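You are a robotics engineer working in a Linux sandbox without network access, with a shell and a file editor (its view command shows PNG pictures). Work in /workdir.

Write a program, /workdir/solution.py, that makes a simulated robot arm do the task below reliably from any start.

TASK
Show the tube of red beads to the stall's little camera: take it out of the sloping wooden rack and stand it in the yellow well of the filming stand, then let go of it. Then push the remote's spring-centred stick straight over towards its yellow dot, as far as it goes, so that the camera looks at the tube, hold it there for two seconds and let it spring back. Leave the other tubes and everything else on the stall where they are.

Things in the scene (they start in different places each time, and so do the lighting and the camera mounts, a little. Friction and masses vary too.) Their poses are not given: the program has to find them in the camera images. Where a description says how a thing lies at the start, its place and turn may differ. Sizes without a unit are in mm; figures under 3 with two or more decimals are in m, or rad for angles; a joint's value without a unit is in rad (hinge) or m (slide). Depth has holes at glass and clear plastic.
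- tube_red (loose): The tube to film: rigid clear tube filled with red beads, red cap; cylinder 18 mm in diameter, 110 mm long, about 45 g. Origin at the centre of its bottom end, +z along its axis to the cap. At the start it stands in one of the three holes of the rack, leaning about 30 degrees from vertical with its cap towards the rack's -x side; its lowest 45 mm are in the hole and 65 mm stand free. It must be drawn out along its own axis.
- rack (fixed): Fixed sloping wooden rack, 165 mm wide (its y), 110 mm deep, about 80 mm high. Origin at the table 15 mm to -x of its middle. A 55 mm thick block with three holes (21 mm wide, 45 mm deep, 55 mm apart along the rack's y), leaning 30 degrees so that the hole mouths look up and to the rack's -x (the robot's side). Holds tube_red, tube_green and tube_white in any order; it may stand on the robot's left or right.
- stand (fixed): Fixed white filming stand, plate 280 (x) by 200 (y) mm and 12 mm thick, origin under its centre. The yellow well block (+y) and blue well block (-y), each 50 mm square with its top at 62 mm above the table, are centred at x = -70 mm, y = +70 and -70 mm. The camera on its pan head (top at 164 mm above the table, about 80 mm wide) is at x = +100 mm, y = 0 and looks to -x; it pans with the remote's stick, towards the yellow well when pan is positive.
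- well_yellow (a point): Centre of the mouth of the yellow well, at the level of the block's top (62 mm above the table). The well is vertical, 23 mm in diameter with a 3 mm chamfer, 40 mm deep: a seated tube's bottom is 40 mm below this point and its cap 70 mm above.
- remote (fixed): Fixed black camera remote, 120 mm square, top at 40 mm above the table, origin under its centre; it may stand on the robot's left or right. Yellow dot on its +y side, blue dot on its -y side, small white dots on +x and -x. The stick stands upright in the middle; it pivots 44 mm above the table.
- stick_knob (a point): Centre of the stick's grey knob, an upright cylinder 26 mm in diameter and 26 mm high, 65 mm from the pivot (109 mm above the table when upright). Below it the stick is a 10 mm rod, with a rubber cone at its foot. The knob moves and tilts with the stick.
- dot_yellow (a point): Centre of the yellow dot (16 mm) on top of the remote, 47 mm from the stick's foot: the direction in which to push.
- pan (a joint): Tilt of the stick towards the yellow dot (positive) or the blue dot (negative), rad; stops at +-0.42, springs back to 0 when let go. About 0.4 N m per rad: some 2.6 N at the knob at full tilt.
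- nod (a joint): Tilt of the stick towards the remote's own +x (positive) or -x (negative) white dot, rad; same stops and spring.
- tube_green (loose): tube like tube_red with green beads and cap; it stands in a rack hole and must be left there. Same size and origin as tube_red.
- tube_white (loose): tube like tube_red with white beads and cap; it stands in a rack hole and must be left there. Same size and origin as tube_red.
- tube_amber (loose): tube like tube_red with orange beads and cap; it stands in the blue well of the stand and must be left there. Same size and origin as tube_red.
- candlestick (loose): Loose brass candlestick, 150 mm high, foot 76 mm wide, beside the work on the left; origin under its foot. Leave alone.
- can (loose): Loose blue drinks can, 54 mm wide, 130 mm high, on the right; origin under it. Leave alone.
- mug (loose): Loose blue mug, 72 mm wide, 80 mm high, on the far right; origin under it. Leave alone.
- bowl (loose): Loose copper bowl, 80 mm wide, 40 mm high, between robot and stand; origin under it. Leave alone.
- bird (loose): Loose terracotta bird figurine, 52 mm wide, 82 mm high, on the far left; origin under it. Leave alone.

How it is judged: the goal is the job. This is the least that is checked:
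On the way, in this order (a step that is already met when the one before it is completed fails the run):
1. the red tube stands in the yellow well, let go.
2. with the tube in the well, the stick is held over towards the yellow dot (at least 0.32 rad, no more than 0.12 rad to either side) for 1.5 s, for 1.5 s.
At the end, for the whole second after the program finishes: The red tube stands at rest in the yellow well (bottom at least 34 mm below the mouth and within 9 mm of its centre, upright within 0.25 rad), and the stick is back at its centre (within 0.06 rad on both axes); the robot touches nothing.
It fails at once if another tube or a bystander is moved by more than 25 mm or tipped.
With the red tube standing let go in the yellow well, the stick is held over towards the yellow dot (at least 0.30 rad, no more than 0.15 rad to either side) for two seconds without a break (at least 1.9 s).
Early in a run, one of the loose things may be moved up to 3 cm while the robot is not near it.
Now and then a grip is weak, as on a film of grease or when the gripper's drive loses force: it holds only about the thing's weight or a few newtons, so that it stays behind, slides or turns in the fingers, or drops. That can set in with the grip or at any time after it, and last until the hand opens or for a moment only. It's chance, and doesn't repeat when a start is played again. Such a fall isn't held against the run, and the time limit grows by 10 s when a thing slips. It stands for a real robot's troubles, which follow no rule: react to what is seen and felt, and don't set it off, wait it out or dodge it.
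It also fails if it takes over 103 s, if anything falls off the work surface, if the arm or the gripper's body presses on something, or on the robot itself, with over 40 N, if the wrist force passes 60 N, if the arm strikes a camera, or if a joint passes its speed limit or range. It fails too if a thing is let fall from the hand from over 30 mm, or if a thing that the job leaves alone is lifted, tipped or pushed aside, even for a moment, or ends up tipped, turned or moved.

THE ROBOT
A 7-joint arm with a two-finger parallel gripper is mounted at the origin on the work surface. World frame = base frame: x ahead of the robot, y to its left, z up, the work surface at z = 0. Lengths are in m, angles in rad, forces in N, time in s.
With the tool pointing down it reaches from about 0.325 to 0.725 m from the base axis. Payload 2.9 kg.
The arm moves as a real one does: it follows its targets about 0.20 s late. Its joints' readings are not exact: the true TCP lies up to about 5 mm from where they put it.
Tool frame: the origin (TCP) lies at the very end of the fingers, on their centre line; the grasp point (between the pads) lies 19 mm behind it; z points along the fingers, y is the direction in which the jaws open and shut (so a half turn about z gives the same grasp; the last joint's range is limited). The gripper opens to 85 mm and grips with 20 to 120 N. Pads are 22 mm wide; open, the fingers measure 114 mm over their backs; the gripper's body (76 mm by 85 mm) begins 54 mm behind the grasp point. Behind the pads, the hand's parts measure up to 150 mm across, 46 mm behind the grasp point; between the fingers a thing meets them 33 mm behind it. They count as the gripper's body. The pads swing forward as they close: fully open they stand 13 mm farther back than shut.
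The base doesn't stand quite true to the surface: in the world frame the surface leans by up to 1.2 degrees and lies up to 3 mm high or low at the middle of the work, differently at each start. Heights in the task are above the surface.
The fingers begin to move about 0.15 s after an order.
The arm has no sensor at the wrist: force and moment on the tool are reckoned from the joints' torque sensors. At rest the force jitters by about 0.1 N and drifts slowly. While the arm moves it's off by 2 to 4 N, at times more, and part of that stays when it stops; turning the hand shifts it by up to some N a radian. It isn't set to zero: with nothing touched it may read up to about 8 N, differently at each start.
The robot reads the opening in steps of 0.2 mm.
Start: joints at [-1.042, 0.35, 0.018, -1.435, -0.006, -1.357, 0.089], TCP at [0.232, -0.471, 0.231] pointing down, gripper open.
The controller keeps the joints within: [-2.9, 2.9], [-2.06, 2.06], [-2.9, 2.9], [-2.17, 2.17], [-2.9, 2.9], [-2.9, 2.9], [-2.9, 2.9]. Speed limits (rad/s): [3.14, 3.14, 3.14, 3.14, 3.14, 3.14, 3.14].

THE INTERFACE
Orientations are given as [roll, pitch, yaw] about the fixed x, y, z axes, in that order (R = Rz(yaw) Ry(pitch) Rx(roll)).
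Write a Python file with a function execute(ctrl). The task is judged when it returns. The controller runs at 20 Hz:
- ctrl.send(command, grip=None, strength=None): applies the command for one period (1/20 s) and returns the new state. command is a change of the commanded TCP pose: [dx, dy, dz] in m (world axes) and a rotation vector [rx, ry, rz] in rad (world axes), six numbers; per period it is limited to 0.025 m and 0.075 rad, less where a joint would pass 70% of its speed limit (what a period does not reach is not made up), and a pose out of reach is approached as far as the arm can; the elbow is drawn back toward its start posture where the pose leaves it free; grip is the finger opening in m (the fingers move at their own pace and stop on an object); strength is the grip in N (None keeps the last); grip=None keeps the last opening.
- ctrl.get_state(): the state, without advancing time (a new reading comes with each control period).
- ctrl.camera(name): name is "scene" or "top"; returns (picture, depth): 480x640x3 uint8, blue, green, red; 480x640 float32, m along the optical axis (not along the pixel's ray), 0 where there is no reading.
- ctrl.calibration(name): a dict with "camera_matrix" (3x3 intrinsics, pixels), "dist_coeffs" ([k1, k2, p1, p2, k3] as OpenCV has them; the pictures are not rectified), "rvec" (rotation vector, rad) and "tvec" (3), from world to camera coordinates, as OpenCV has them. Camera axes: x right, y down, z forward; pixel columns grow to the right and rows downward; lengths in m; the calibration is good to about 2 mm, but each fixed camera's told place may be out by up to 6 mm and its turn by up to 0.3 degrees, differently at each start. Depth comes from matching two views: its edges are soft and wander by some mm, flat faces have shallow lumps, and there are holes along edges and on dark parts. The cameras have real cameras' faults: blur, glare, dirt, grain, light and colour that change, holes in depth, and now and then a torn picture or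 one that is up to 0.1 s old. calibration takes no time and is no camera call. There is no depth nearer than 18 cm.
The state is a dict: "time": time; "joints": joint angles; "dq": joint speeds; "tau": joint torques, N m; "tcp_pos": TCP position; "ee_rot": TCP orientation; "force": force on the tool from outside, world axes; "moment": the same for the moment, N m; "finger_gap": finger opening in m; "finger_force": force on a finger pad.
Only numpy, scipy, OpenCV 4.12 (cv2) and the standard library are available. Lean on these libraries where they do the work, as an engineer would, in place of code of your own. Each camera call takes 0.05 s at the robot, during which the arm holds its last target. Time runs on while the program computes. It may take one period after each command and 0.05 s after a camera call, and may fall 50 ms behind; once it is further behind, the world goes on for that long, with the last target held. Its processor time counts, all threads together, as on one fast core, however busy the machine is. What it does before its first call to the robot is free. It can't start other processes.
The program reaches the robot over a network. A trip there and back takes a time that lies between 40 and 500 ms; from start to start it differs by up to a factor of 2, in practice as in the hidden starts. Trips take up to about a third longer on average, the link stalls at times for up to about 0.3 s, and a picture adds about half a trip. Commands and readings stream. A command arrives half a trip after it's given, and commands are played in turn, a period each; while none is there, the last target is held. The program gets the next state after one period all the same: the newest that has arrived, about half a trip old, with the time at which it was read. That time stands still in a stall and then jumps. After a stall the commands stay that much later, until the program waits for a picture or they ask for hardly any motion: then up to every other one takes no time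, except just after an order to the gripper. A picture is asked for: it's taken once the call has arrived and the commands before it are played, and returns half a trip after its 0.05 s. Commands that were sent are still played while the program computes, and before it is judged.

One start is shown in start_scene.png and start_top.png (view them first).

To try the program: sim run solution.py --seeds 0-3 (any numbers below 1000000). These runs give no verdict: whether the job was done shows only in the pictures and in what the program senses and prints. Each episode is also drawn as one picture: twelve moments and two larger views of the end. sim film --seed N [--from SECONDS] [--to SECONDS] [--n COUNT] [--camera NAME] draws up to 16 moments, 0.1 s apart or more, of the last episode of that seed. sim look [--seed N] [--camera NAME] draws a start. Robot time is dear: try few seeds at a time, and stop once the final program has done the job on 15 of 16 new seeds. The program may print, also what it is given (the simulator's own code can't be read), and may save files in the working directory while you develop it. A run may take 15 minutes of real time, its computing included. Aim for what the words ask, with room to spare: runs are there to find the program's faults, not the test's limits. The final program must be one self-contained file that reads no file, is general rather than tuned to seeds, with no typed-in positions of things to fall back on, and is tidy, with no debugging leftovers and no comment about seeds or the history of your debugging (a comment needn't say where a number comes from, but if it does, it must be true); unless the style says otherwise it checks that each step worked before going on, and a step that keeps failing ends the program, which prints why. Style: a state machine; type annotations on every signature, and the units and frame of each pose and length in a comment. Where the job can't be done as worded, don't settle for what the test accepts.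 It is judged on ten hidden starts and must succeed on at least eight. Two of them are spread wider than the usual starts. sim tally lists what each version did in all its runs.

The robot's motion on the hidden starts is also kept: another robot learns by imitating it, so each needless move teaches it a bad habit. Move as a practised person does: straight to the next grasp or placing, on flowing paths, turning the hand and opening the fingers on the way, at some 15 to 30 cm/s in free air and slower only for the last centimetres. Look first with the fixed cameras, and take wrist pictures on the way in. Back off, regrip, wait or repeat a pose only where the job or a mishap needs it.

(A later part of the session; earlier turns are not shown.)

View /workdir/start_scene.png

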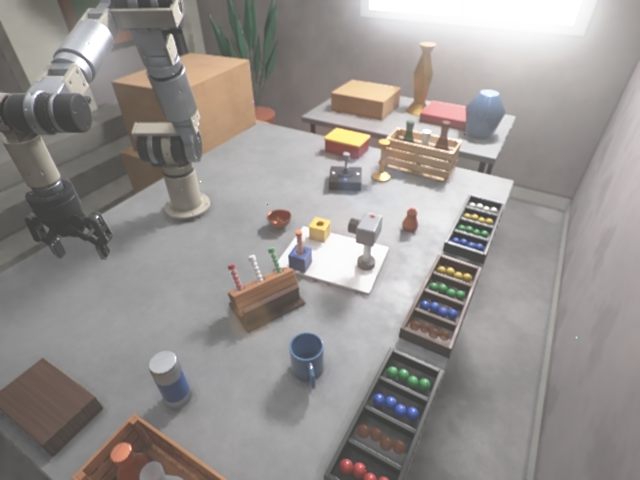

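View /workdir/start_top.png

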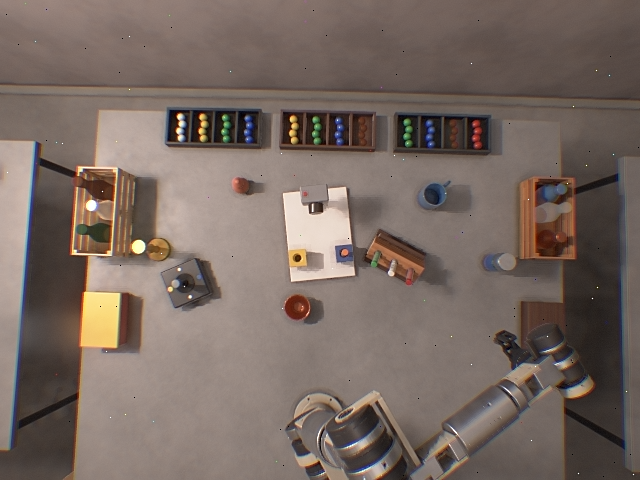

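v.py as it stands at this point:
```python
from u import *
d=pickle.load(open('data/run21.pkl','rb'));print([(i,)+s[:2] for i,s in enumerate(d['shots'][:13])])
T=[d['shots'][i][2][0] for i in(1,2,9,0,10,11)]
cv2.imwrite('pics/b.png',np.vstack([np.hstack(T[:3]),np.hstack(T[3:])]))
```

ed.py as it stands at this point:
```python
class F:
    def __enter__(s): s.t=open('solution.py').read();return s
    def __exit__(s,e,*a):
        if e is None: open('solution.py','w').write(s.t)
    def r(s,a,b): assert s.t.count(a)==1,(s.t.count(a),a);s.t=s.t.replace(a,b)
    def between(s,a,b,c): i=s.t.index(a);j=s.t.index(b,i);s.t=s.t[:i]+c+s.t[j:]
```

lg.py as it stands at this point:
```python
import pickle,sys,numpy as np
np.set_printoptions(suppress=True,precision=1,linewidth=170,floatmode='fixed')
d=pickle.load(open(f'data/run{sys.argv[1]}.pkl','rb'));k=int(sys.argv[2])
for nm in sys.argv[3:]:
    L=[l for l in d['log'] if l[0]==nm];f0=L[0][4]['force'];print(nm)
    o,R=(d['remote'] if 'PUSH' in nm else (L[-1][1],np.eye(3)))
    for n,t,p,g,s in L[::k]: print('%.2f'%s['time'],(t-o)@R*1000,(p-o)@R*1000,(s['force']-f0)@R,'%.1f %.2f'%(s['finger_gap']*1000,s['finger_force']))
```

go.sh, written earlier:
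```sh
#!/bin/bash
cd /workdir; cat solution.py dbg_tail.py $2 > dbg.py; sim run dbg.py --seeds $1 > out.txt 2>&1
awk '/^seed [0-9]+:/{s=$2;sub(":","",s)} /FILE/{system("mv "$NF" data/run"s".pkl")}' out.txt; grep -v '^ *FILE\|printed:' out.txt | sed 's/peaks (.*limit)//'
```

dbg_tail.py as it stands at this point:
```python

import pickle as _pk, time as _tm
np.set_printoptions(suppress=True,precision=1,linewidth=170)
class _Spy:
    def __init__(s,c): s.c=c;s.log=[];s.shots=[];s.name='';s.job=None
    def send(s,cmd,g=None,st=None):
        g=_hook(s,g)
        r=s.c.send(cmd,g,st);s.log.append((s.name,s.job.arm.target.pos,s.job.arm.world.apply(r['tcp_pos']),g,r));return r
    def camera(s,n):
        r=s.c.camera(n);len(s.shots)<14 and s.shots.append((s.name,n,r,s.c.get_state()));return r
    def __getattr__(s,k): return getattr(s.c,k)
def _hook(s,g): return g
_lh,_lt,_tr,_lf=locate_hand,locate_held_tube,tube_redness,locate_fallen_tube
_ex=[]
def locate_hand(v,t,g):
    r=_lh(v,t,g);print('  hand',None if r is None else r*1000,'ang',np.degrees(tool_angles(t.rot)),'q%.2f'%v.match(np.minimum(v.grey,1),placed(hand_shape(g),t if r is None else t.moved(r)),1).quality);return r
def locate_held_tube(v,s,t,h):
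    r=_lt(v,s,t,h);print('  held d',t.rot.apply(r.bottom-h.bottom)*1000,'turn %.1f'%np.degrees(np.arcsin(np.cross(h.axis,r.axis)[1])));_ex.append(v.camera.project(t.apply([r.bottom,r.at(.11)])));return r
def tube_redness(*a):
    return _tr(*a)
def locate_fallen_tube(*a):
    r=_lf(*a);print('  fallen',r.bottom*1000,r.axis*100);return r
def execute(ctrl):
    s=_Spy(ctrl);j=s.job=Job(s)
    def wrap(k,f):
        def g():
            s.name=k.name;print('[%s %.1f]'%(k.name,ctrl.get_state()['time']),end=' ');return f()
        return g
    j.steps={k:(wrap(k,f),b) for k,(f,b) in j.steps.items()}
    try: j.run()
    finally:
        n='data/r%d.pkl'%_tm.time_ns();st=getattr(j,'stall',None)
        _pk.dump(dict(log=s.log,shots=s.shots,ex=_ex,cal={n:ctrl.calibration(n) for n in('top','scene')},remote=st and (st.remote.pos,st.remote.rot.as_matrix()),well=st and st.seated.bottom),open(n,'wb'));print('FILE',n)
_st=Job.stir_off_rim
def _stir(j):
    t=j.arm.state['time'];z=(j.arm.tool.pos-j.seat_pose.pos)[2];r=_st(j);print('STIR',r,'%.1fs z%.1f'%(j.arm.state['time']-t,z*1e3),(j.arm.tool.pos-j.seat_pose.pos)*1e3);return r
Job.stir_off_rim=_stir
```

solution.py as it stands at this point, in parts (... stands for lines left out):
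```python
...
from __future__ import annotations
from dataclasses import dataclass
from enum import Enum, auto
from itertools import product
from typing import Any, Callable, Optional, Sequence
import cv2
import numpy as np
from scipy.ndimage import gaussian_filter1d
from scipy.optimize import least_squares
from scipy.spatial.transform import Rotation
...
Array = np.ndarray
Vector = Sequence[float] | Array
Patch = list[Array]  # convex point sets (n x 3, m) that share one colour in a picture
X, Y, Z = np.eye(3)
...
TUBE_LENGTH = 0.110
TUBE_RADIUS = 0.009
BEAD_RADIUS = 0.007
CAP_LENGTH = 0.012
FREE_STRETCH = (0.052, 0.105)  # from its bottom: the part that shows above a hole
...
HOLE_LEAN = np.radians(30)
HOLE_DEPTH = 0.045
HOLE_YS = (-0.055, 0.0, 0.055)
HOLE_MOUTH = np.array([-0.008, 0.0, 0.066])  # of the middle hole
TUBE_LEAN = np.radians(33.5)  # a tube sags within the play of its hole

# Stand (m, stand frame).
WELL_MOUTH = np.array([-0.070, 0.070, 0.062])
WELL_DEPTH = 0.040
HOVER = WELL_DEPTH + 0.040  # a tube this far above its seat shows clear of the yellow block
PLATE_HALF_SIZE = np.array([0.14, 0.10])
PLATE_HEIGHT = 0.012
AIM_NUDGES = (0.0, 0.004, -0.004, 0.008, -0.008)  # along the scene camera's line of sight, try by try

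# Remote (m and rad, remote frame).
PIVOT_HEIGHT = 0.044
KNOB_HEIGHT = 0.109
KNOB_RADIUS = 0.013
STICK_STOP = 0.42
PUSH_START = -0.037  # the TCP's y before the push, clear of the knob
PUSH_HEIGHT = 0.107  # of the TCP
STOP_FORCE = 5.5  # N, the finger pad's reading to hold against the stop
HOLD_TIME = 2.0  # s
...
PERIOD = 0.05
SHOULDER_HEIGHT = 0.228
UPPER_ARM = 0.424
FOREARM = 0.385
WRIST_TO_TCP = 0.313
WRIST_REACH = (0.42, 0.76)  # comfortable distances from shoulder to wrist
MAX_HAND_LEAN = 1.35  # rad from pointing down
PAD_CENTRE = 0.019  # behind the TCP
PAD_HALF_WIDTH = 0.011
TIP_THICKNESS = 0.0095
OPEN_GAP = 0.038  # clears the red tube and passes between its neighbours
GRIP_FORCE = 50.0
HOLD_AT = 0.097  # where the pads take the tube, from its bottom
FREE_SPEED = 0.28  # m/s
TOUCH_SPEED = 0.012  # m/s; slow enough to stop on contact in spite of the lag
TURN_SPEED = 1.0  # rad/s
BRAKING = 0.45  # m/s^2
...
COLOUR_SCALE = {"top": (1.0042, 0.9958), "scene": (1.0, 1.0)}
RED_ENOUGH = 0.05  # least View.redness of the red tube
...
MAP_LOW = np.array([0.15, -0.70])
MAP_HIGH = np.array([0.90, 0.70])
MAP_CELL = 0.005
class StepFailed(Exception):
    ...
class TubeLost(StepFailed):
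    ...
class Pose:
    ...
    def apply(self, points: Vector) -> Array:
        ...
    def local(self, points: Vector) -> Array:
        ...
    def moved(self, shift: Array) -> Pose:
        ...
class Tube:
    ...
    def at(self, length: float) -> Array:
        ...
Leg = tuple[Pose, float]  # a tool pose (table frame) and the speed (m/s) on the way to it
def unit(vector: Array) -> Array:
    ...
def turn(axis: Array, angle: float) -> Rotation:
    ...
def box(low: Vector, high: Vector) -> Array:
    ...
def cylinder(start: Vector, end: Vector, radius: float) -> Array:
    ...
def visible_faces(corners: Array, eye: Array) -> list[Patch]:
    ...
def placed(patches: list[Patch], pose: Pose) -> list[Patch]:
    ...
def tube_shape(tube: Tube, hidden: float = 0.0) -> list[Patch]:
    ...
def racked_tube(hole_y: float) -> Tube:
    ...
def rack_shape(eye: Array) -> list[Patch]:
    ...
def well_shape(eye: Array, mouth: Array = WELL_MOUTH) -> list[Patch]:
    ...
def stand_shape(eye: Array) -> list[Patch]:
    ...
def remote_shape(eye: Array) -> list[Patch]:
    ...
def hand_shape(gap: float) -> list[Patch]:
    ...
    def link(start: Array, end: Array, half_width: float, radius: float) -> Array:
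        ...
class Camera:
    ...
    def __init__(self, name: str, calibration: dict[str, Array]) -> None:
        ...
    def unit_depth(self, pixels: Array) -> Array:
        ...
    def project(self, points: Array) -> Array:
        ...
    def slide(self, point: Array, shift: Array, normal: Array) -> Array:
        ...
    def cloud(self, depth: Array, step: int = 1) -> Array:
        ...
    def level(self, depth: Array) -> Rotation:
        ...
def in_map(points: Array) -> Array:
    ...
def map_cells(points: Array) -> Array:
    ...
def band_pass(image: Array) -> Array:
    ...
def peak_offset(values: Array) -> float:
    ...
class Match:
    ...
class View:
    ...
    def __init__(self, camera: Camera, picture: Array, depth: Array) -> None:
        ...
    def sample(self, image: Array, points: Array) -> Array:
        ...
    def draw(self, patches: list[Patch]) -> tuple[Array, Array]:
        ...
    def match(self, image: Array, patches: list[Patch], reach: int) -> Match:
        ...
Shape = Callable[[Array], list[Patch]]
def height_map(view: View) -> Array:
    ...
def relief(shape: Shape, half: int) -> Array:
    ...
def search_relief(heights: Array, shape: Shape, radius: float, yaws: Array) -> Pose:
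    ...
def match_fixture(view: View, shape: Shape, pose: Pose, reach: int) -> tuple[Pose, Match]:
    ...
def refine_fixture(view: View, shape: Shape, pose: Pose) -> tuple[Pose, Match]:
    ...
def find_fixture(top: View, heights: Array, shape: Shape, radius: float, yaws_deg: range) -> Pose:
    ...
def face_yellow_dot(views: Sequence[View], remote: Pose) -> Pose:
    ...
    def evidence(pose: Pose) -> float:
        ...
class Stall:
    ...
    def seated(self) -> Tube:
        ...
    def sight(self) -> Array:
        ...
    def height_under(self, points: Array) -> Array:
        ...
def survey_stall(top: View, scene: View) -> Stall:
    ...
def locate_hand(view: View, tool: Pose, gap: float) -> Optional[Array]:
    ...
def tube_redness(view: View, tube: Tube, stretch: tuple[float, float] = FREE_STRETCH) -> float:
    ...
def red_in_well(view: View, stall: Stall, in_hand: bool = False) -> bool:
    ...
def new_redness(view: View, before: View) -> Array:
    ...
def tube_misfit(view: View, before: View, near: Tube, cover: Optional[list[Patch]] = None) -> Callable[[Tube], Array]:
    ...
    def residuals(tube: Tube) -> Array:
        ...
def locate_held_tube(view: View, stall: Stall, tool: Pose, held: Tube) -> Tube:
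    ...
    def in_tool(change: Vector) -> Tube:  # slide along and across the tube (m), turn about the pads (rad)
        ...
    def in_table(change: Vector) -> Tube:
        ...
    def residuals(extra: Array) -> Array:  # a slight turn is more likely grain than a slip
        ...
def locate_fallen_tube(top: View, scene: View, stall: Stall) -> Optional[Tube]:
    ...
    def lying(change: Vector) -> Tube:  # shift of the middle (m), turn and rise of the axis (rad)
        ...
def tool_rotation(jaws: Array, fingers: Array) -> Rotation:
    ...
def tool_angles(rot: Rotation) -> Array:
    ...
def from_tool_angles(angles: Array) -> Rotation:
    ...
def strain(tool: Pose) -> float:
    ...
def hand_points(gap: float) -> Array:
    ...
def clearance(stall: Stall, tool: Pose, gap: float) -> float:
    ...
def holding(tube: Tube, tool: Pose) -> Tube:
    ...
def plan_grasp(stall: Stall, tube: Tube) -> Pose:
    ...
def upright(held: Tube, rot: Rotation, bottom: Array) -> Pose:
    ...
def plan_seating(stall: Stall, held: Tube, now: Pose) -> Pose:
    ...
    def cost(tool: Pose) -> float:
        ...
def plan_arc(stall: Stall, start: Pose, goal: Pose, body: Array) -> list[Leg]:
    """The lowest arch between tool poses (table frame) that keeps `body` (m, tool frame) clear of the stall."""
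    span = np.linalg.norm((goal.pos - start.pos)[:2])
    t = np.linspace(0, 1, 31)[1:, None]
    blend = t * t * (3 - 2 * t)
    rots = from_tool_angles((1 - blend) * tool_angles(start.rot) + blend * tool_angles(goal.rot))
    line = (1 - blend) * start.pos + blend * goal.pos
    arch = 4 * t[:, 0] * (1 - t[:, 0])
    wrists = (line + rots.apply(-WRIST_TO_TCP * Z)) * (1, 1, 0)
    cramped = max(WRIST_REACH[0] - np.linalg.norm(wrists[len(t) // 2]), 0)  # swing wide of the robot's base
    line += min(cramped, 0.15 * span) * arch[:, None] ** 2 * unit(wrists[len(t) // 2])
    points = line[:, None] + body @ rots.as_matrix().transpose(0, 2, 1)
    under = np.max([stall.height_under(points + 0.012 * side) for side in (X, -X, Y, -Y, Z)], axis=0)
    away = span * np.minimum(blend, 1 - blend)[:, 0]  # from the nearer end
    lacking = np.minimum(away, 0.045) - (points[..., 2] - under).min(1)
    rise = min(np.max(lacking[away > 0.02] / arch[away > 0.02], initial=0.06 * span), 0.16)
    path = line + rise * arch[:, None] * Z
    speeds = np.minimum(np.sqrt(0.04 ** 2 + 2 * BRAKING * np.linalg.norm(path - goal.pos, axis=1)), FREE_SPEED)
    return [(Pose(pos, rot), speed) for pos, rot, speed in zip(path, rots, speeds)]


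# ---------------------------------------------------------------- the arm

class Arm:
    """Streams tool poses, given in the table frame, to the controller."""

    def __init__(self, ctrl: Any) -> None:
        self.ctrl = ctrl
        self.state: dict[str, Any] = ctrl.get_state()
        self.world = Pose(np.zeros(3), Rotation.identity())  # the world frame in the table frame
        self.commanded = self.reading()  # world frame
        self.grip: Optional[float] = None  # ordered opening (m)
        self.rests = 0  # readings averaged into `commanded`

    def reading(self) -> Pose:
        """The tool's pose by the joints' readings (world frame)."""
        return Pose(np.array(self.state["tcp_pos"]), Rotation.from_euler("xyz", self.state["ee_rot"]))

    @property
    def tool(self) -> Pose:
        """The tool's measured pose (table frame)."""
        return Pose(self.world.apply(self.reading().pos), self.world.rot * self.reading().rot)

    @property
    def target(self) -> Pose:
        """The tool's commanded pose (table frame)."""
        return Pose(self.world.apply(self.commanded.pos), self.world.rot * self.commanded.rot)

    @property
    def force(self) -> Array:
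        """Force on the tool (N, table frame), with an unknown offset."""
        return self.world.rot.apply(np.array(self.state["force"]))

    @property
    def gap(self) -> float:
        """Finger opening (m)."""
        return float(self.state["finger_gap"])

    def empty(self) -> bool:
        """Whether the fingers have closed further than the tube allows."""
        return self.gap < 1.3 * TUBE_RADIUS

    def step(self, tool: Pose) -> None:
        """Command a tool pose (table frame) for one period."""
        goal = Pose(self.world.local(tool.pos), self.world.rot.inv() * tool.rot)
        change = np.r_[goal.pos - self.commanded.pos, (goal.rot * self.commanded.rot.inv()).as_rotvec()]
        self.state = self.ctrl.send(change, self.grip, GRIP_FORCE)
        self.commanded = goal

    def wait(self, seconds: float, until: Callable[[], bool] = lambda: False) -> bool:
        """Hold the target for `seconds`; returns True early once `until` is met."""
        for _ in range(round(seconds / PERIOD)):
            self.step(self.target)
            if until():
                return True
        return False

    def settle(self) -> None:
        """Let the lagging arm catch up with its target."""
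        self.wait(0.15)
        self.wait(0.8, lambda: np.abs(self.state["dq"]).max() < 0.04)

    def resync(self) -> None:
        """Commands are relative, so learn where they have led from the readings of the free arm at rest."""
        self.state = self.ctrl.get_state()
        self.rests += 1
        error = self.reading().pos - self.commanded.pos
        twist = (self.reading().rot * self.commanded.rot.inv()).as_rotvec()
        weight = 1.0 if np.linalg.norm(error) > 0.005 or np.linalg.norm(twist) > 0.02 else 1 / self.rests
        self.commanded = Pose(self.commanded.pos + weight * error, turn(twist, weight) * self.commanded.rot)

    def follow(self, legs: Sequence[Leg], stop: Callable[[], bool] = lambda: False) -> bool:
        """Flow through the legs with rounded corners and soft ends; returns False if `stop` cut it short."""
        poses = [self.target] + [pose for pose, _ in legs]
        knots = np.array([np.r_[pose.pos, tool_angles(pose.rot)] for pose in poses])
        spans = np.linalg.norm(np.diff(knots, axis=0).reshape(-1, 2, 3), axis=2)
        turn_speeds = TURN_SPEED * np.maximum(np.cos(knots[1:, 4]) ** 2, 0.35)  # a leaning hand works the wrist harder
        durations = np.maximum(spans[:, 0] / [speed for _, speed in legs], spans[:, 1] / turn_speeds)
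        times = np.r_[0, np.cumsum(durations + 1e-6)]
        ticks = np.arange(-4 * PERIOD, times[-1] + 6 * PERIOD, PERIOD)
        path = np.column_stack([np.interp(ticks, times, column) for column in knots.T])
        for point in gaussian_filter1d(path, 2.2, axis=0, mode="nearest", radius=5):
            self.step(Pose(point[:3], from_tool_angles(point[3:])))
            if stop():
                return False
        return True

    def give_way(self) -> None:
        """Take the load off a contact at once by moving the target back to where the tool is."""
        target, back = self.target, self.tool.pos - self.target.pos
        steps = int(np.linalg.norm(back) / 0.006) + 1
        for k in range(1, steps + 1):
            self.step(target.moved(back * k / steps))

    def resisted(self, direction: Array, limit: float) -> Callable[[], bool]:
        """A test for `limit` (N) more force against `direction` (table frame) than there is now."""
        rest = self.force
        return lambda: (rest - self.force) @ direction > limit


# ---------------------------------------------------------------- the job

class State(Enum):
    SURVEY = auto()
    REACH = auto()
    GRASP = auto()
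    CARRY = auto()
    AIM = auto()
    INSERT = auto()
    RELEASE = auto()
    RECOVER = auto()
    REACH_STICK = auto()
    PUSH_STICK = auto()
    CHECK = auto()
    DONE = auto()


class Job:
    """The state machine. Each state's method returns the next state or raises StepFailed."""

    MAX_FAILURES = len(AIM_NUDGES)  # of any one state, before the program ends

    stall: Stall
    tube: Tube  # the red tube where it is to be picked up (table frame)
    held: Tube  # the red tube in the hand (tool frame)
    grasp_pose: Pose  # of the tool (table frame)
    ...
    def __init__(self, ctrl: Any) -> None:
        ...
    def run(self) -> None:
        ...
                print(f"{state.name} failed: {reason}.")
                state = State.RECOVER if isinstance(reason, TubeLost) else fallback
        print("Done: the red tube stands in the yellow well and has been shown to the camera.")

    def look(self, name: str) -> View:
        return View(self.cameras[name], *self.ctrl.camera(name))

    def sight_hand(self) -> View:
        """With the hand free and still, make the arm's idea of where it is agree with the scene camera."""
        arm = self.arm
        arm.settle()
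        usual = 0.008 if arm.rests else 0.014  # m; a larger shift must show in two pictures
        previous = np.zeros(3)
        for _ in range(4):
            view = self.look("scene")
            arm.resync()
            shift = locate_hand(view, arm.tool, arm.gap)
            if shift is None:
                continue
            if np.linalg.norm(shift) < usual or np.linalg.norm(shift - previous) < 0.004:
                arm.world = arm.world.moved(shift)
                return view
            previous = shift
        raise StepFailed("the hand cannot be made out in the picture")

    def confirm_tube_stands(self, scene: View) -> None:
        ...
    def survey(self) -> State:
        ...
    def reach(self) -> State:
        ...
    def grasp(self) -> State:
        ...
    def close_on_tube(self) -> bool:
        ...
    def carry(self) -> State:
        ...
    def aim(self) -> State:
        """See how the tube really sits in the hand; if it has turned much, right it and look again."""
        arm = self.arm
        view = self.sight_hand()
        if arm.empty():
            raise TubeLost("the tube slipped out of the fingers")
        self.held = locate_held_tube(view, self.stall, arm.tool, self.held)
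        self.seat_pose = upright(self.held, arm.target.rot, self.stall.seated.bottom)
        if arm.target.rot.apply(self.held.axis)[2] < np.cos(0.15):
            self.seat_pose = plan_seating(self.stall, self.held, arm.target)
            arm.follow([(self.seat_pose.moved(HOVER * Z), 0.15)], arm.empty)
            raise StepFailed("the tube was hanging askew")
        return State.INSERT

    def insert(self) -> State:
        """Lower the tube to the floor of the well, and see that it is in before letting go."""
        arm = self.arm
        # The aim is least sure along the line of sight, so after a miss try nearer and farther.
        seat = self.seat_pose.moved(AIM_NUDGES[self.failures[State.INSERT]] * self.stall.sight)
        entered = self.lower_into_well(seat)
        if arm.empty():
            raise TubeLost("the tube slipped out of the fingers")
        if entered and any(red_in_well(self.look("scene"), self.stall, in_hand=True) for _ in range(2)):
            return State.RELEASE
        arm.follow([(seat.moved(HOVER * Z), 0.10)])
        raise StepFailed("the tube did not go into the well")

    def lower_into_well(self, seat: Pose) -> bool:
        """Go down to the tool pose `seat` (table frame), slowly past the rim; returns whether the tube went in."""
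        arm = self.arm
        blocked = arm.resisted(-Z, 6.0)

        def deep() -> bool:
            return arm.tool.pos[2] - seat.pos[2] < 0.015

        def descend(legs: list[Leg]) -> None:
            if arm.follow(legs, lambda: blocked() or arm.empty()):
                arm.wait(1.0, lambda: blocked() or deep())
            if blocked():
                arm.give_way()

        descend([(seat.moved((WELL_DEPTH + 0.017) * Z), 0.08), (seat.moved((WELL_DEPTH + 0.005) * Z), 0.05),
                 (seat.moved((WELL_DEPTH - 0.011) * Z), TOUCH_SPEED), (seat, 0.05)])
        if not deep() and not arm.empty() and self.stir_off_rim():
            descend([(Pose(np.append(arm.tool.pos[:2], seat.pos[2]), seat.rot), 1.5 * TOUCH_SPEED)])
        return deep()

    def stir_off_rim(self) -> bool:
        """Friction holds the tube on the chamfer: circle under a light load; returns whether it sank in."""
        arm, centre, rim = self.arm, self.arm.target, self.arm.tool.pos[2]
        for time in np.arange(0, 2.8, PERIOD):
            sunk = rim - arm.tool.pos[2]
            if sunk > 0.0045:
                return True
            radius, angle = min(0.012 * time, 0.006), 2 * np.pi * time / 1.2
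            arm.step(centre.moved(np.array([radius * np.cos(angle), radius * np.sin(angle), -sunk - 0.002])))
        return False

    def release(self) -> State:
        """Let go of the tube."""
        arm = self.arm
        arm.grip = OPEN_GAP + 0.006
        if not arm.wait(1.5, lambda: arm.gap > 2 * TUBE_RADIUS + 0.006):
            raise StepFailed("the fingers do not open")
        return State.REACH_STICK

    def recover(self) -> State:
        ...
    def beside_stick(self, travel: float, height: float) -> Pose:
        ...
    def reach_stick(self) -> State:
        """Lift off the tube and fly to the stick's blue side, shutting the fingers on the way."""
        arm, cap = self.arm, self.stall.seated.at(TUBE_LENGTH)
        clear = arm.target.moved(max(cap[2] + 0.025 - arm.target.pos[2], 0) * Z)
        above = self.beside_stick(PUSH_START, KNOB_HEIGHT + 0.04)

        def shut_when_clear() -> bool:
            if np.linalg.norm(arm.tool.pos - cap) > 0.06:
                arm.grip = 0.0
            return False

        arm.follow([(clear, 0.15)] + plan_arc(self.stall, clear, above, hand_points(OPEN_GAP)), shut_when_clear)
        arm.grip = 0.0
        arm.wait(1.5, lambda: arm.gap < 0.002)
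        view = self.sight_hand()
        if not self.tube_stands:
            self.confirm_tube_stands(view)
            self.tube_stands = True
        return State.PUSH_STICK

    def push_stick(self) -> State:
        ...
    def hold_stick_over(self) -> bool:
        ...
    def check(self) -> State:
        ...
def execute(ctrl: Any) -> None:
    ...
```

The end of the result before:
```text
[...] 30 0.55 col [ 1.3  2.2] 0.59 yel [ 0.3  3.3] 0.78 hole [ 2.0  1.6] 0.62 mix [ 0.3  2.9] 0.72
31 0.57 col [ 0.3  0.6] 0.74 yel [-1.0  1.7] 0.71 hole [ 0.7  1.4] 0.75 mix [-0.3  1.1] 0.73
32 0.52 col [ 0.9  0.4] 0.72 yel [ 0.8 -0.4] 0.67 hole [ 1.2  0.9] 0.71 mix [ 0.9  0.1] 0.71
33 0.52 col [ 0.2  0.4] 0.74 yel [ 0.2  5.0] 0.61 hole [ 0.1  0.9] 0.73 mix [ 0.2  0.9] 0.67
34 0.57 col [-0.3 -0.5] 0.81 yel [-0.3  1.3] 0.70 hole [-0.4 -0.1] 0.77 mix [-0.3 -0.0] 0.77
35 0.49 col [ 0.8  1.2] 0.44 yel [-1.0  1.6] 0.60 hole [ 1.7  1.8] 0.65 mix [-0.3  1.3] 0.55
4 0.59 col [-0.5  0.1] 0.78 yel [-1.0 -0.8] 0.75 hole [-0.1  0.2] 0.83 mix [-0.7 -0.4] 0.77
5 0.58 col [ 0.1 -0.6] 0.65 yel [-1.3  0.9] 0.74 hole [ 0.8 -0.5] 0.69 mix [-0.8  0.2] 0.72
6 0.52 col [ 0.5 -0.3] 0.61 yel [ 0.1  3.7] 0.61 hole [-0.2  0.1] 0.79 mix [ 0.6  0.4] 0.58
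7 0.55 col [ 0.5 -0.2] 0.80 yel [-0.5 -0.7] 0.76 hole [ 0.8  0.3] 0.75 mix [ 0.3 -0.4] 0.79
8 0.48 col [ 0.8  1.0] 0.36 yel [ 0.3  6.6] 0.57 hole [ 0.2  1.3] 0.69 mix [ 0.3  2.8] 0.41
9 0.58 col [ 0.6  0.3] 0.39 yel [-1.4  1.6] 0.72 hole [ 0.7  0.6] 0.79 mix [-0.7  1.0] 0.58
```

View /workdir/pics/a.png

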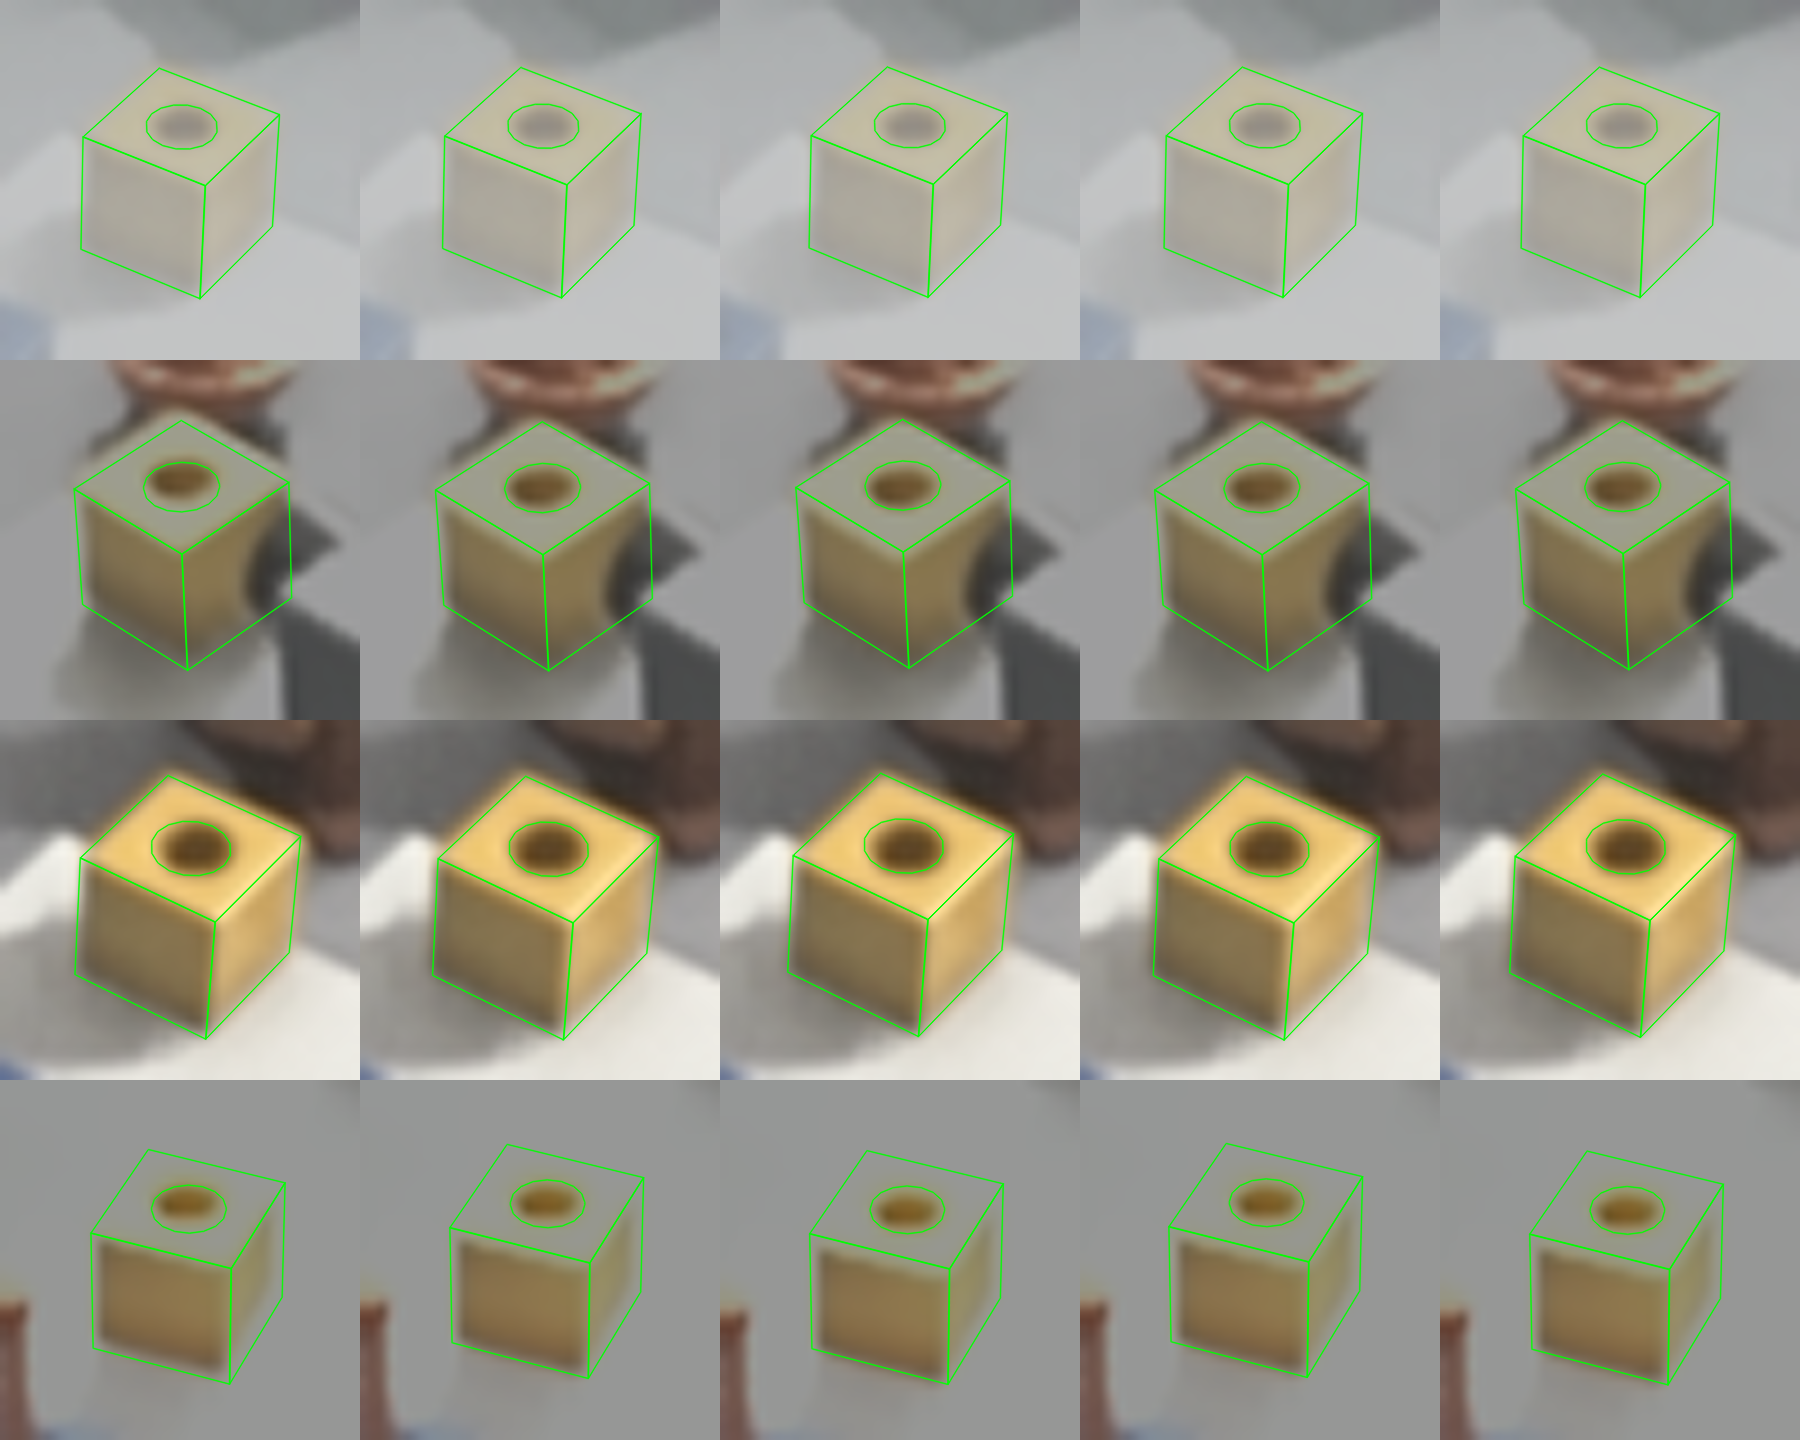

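```bash
cd /workdir; cat > v.py <<'E'
from solution import *
import pickle
np.set_printoptions(suppress=True,precision=1)
R=[[],[],[]]
for sd,ks in((1002,(0,1,3)),(1005,(0,)),(25,(0,)),(17,(0,))):
  d=pickle.load(open(f'data/run{sd}.pkl','rb'));c=Camera('scene',d['cal']['scene'])
  for k in ks:
    s=[s for s in d['shots'] if s[:2]==('AIM','scene')][k];v=View(c,*s[2]);e=d['ex'][k];u,w=np.int32(e[0].round());sl=np.s_[w-32:w+18,u-16:u+16]
    z=c.pose.local(s[3]['tcp_pos'])[2]
    for r,im in zip(R,(cv2.normalize(s[2][0][sl],None,0,255,cv2.NORM_MINMAX),cv2.applyColorMap(np.uint8(v.redness[sl]/v.redness[sl].max()*255),cv2.COLORMAP_TURBO),cv2.applyColorMap(np.uint8(np.clip((v.depth[sl]-z+.1)/.2,0,1)*255),cv2.COLORMAP_TURBO))):
        t=cv2.resize(im,None,fx=10,fy=10,interpolation=0)
        for p in e: cv2.circle(t,np.int32((p-(u-16,w-32)+.5)*10),3,(0,0,0),-1)
        r.append(t)
    print(sd,v.redness[sl].max(),s[3]['dq']*100)
cv2.imwrite('pics/a.png',np.vstack([np.hstack(r) for r in R[:2]]))
E
python3 v.py; sim film --seed 1002 --from 13 --to 39 --n 5 --camera scene
```

View /workdir/pics/a.png

```text
1002 0.10955563 [ 1.6  0.3 -2.8  1.2  1.  -0.1 -1. ]
1002 0.117374994 [ 1.7 -0.5  2.4  0.4 -0.   0.1  0. ]
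1002 0.09779987 [-0.2 -0.1  3.3  0.3  0.3 -0.2  0. ]
1005 0.16260704 [-0.9 -0.6  1.4 -0.3 -0.5  0.1  0.5]
25 0.26756513 [-0.6  0.   1.   0.  -0.5  0.1  0.5]
17 0.25952888 [-2.4 -0.   1.6 -0.4 -0.6  0.2  0.8]
picture: /workdir/pics/part_2_1002.png
```

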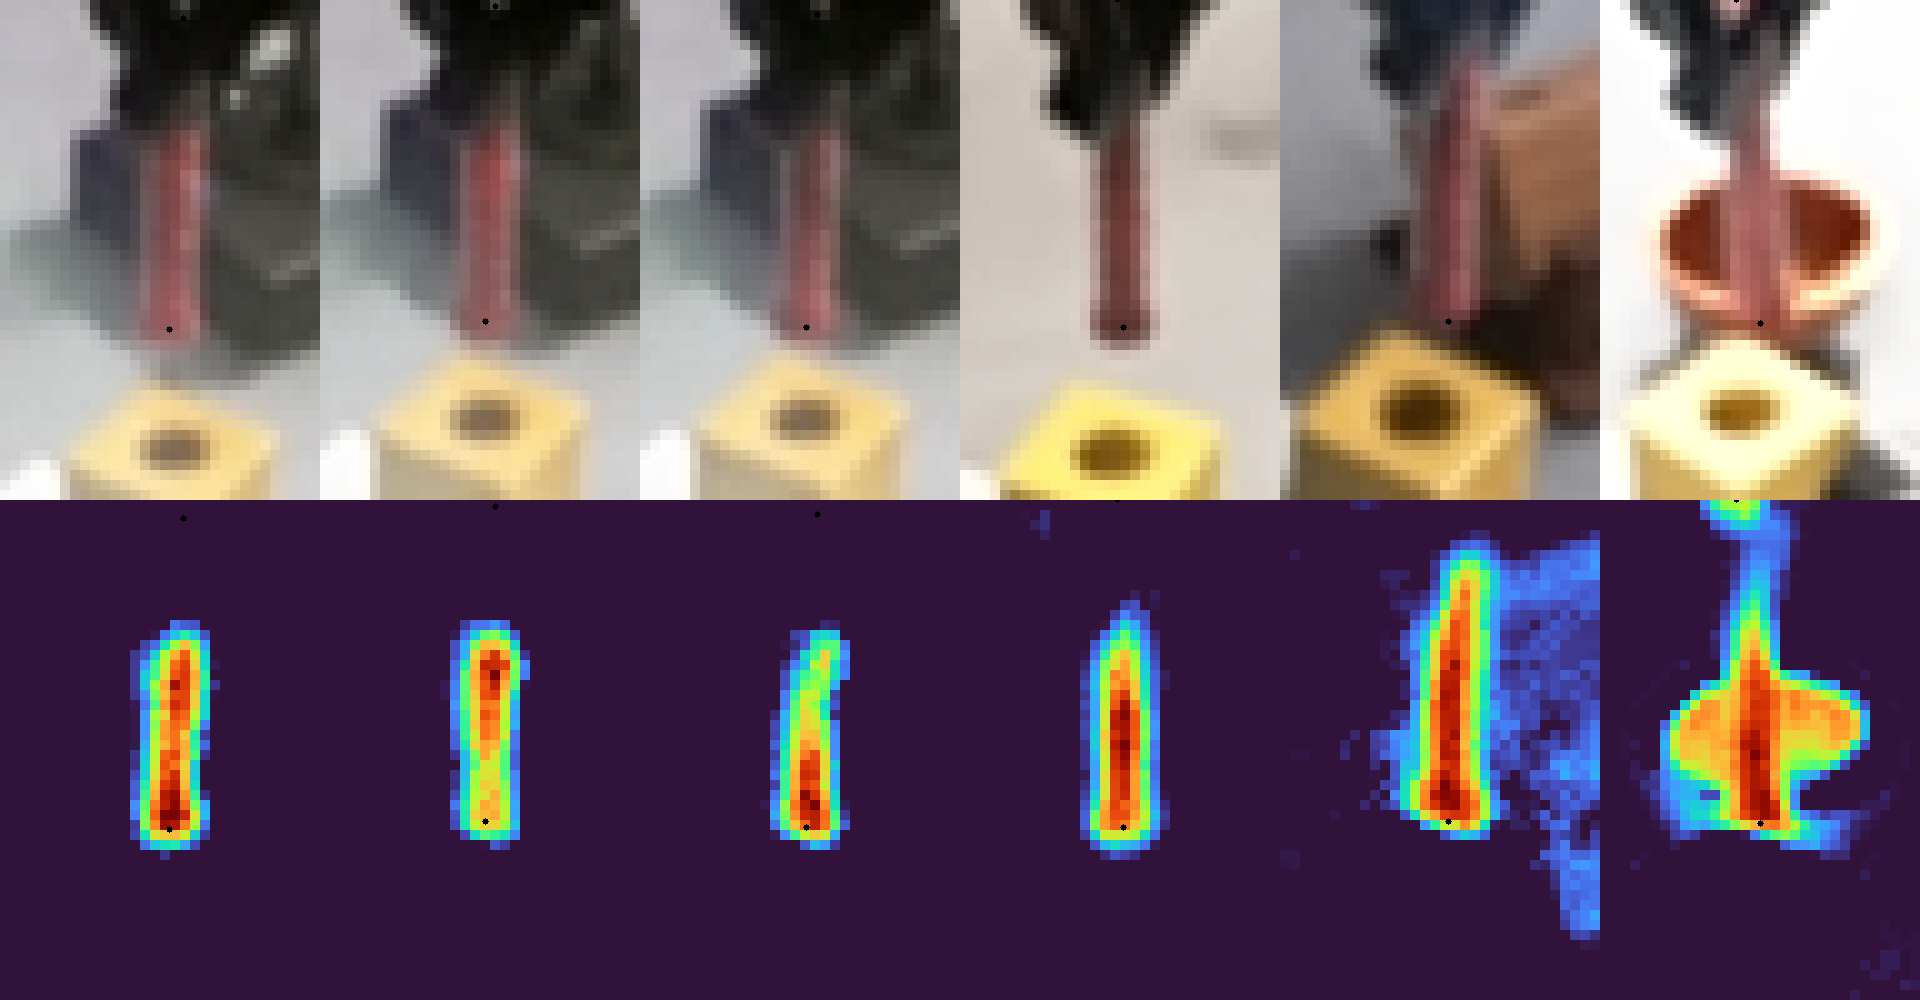

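```bash
cd /workdir; python3 - <<'E'
from ed import F
with F() as f:
    f.between("AIM_NUDGES =","\n\n# Remote","# Spots to try in turn if the tube meets the rim: offsets along and across the scene camera's line of sight.\nAIM_SPOTS = ((0, 0), (0.004, 0), (-0.004, 0), (0, 0.0035), (0, -0.0035), (0.008, 0), (-0.008, 0))")
    f.r("MAX_FAILURES = len(AIM_NUDGES)","MAX_FAILURES = 5")
    f.between("    def insert(","    def release(",'''    def insert(self) -> State:
        """Lower the tube to the floor of the well, and see that it is in before letting go."""
        arm = self.arm
        if self.feel_into_well() and any(red_in_well(self.look("scene"), self.stall, in_hand=True) for _ in range(2)):
            return State.RELEASE
        arm.follow([(arm.target.moved((self.seat_pose.pos[2] + HOVER - arm.target.pos[2]) * Z), 0.10)])
        raise StepFailed("the tube did not go into the well")

    def feel_into_well(self) -> bool:
        """Go down, slowly past the rim; if it is felt, lift a little and try beside. Returns whether the tube is in."""
        arm, sight = self.arm, self.stall.sight
        blocked = arm.resisted(-Z, 6.0)

        def height() -> float:  # m, of the tube above its seat
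            return arm.tool.pos[2] - self.seat_pose.pos[2]

        legs = [(self.seat_pose.moved((WELL_DEPTH + 0.020) * Z), 0.08)]
        start = WELL_DEPTH + 0.005  # m above the seat, where the slow stretch begins
        for along, across in AIM_SPOTS:
            seat = self.seat_pose.moved(along * sight + across * np.cross(Z, sight))
            if not legs:
                arm.follow([(arm.target.moved(0.003 * Z), 0.03), (seat.moved(start * Z), 0.04)])
                arm.wait(0.8, lambda: not blocked())
            legs += [(seat.moved(start * Z), 0.05), (seat.moved((start - 0.016) * Z), TOUCH_SPEED), (seat, 0.05)]
            if arm.follow(legs, lambda: blocked() or arm.empty()):
                arm.wait(1.0, lambda: blocked() or height() < 0.012)
            if arm.empty():
                raise TubeLost("the tube slipped out of the fingers")
            if blocked():
                arm.give_way()
            if height() < 0.015:
                return True
            legs, start = [], height() + 0.005
        return False

''')
    f.between("    def settle(","    def resync(",'''    def settle(self, sway: float = 0.003) -> None:
        """Let the lagging arm catch up with its target, until it moves less than `sway` (m) in a quarter second."""
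        trail: dict[float, Array] = {}  # TCP positions (m, world frame) by the time of their reading

        def still() -> bool:
            trail[self.state["time"]] = self.reading().pos
            recent = list(trail.values())[-5:]
            return len(recent) == 5 and np.linalg.norm(np.ptp(recent, axis=0)) < sway

        self.wait(1.6, still)

''')
    f.r('''    def sight_hand(self) -> View:
        """With the hand free and still, make the arm's idea of where it is agree with the scene camera."""
        arm = self.arm
        arm.settle()''','''    def sight_hand(self, sway: float = 0.004) -> View:
        """Once the hand is still to within `sway` (m), make the arm's idea of it agree with the scene camera."""
        arm = self.arm
        arm.settle(sway)''')
    f.r("sway: float = 0.003","sway: float = 0.006")
    f.r("        view = self.sight_hand()\n        if arm.empty():","        view = self.sight_hand(sway=0.0008)\n        if arm.empty():")
s=open('dbg_tail.py').read();s=s[:s.index('_st=Job.stir')]+'''_gw=Arm.give_way
def _g(a):
    print('TOUCH',a.tool.pos*1e3,end=' ');_gw(a)
Arm.give_way=_g
''';open('dbg_tail.py','w').write(s)
E
awk 'length>120{print FILENAME": "FNR}' solution.py; ./go.sh 29,30,32 f_miss.py;./go.sh 1002; python3 lg.py 30 3 INSERT
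```

```text
seed 29: ran (20.01 s, 0.62 s of it while the program computed)
  : {'wrist_N': 22.66, 'joint_speed': 0.46}
    [SURVEY 0.0] [REACH 1.2]   hand [ 7.  -5.9  1.6] ang [-23.4 -13.7  -0.4] q0.24
    [GRASP 6.2] [CARRY 8.1] [AIM 10.9]   hand [1.6 3.5 1.2] ang [-3.6 20.1  0. ] q0.20
      held d [ 1.5 -0.1  1.3] turn 0.4
    [INSERT 12.1] off [ 2.5 -3.8  0. ]
    TOUCH [474.4 124.5 138.3] [RELEASE 17.9] [REACH_STICK 18.4] Done: the red tube stands in the yellow well and has been shown to the camera.
seed 30: ran (18.29 s, 0.74 s of it while the program computed)
  : {'wrist_N': 18.83, 'joint_speed': 0.35}
    [SURVEY 0.0] [REACH 1.1]   hand [-2.3  8.3  1.1] ang [ 3.  -6.6 -0.5] q0.26
    [GRASP 5.4] [CARRY 7.3] [AIM 9.6]   hand [2.6 1.7 2.7] ang [ 3.3 26.7  0.1] q0.35
      held d [ 2.1  0.1 -3.7] turn 1.2
    [INSERT 10.8] off [ 0.8 -4.4  0. ]
    TOUCH [474.   25.2 142. ] [RELEASE 16.4] [REACH_STICK 16.8] Done: the red tube stands in the yellow well and has been shown to the camera.
seed 32: ran (29.03 s, 0.5 s of it while the program computed)
  : {'wrist_N': 24.77, 'joint_speed': 0.27}
    [SURVEY 0.0] [REACH 1.2]   hand [-3.2  0.4 -2.2] ang [-11.7  -6.8  -0.4] q0.41
    [GRASP 4.3] [CARRY 6.4] [AIM 9.3]   hand [0.1 0.2 0.8] ang [-11.4  26.6   0. ] q0.25
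      held d [-3.4  0.7  2.8] turn 0.4
    [INSERT 11.6] off [-1.8 -4.1  0. ]
    TOUCH [546.7 149.8 138.6] TOUCH [545.6 154.2 138.3] TOUCH [549.5 146.6 138.7] TOUCH [543.8 149.5 138.7] TOUCH [550.2 152.9 138.6] [RELEASE 27.0] [REACH_STICK 27.4] Done: the red tube stands in the yellow well and has been shown to the camera.
seed 29 drawn, picture: /workdir/pics/film_68_29.png
seed 30 drawn, picture: /workdir/pics/film_68_30.png
seed 32 drawn, picture: /workdir/pics/film_68_32.png
3 run
seed 1002: ran (25.99 s, 0.69 s of it while the program computed)
  : {'wrist_N': 13.67, 'joint_speed': 0.27}
    [SURVEY 0.0] [REACH 1.0]   hand [-2.1  6.3 -0.6] ang [-35.9  -9.9  -0.1] q0.47
    [GRASP 3.3] [CARRY 5.1] [AIM 9.4]   hand [-3.2  0.5  2.4] ang [-16.1  23.3  -0. ] q0.18
      held d [-0.7  0.2  2.5] turn 1.0
    [INSERT 11.0] [RELEASE 14.4] [REACH_STICK 14.8]   hand [-2.3  0.3 -1.7] ang [-26.2  -0.1   0.1] q0.16
    [PUSH_STICK 17.3] [CHECK 23.9] Done: the red tube stands in the yellow well and has been shown to the camera.
seed 1002 drawn, picture: /workdir/pics/film_69_1002.png
1 run
INSERT
10.78 [ 4.5  3.3 78.9] [ 5.0  3.8 79.0] [0.0 0.0 0.0] 16.7 48.74
10.95 [ 4.4  3.0 78.2] [ 5.1  3.8 79.0] [-0.0 -0.0  0.0] 16.7 48.74
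11.08 [ 3.8  1.4 73.6] [ 5.1  3.8 79.0] [ 0.0 -0.0 -0.0] 16.7 48.74
11.25 [ 2.8 -1.5 64.4] [ 4.9  3.3 78.7] [ 0.3 -0.1  0.1] 16.7 48.74
11.38 [ 2.1 -3.2 55.4] [ 3.6  1.9 76.3] [ 0.2 -0.4  0.4] 16.7 48.75
11.55 [ 2.0 -3.4 48.4] [ 2.6 -0.8 66.2] [ 0.1 -1.2  0.4] 16.7 48.75
11.71 [ 2.0 -3.4 44.2] [ 2.1 -2.4 57.2] [-0.9 -0.7 -0.0] 16.7 48.75
11.82 [ 2.0 -3.4 42.0] [ 1.9 -2.8 51.7] [-0.3 -0.4 -0.5] 16.7 48.75
12.00 [ 2.0 -3.4 40.2] [ 1.9 -2.9 45.9] [-0.3 -0.8 -1.2] 16.7 48.75
12.15 [ 2.0 -3.4 38.4] [ 1.9 -2.9 43.1] [-1.1 -1.0 -1.8] 16.7 48.75
12.28 [ 2.0 -3.4 36.6] [ 1.9 -2.9 41.4] [-0.6 -1.2 -1.3] 16.7 48.75
12.43 [ 2.0 -3.4 34.8] [ 1.9 -3.0 39.4] [-0.8 -1.3 -1.5] 16.7 48.75
12.60 [ 2.0 -3.4 33.0] [ 1.9 -3.0 37.4] [-1.0 -1.2 -1.7] 16.7 48.75
12.74 [ 2.0 -3.4 31.2] [ 1.9 -3.0 36.1] [-1.3 -1.0  2.3] 16.7 49.05
12.90 [ 2.0 -3.2 32.8] [ 1.6 -3.1 35.9] [-0.2  0.1 10.1] 16.7 49.79
13.05 [ 1.9 -3.0 36.1] [ 1.5 -3.0 35.7] [ 0.1  0.2 18.2] 16.7 50.73
13.20 [ 1.7 -2.8 37.1] [ 1.6 -2.2 35.7] [-0.5 -0.6 16.9] 16.7 50.73
13.34 [ 0.9 -1.5 39.4] [ 1.4 -2.2 35.8] [ 0.6 -0.7 14.3] 16.7 50.53
13.49 [ 0.2 -0.3 40.7] [ 1.3 -2.2 35.8] [ 1.4 -0.6 13.1] 16.7 50.44
13.63 [ 0.0 -0.0 40.9] [ 1.4 -2.2 35.8] [ 0.9 -0.8  8.5] 16.7 50.08
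13.78 [ 0.0  0.0 40.9] [ 1.1 -1.8 36.0] [-0.9 -0.8  0.2] 16.7 49.20
13.92 [ 0.0  0.0 40.7] [ 0.4 -1.4 37.3] [-1.1 -0.6 -2.2] 16.7 48.83
14.09 [ 0.0  0.0 39.6] [ 0.2 -1.1 39.7] [-1.5 -0.8 -2.4] 16.7 48.84
14.26 [ 0.0  0.0 37.9] [ 0.0 -0.4 40.4] [-1.6 -1.1 -1.9] 16.7 48.84
14.39 [ 0.0  0.0 36.1] [-0.4  0.1 40.2] [-1.2 -1.4 -1.8] 16.7 48.84
14.55 [ 0.0  0.0 34.3] [-0.9  0.3 39.6] [-0.8 -1.1 -1.1] 16.7 48.83
14.70 [ 0.0  0.0 32.5] [-0.3  0.7 38.4] [-0.5 -0.7 -0.6] 16.7 48.84
14.85 [ 0.0  0.0 30.7] [ 0.1  1.0 37.3] [-0.7 -0.2 -0.4] 16.7 48.85
14.97 [ 0.0  0.0 28.9] [ 0.2  1.2 35.8] [-0.4 -0.5 -0.8] 16.7 48.85
15.15 [ 0.0  0.0 27.1] [-0.1  1.5 32.3] [-0.3 -0.5 -0.8] 16.7 48.84
15.29 [ 0.0  0.0 24.2] [-0.2  1.7 30.0] [ 0.0 -0.9 -1.2] 16.7 48.83
15.45 [ 0.0  0.0 18.8] [-0.3  1.3 27.8] [-0.2 -0.9 -1.2] 16.7 48.82
15.60 [ 0.0  0.0 11.6] [-0.2  1.2 24.8] [-0.1 -1.2 -0.8] 16.7 48.82
15.75 [0.0 0.0 4.8] [-0.2  0.8 19.9] [ 0.1 -0.2 -0.6] 16.7 48.81
15.91 [0.0 0.0 0.8] [-0.1  0.7 12.9] [ 0.4 -0.4 -0.3] 16.7 48.81
16.05 [0.0 0.0 0.0] [-0.2  0.6  6.7] [ 1.0 -0.6 -0.9] 16.7 48.81
```

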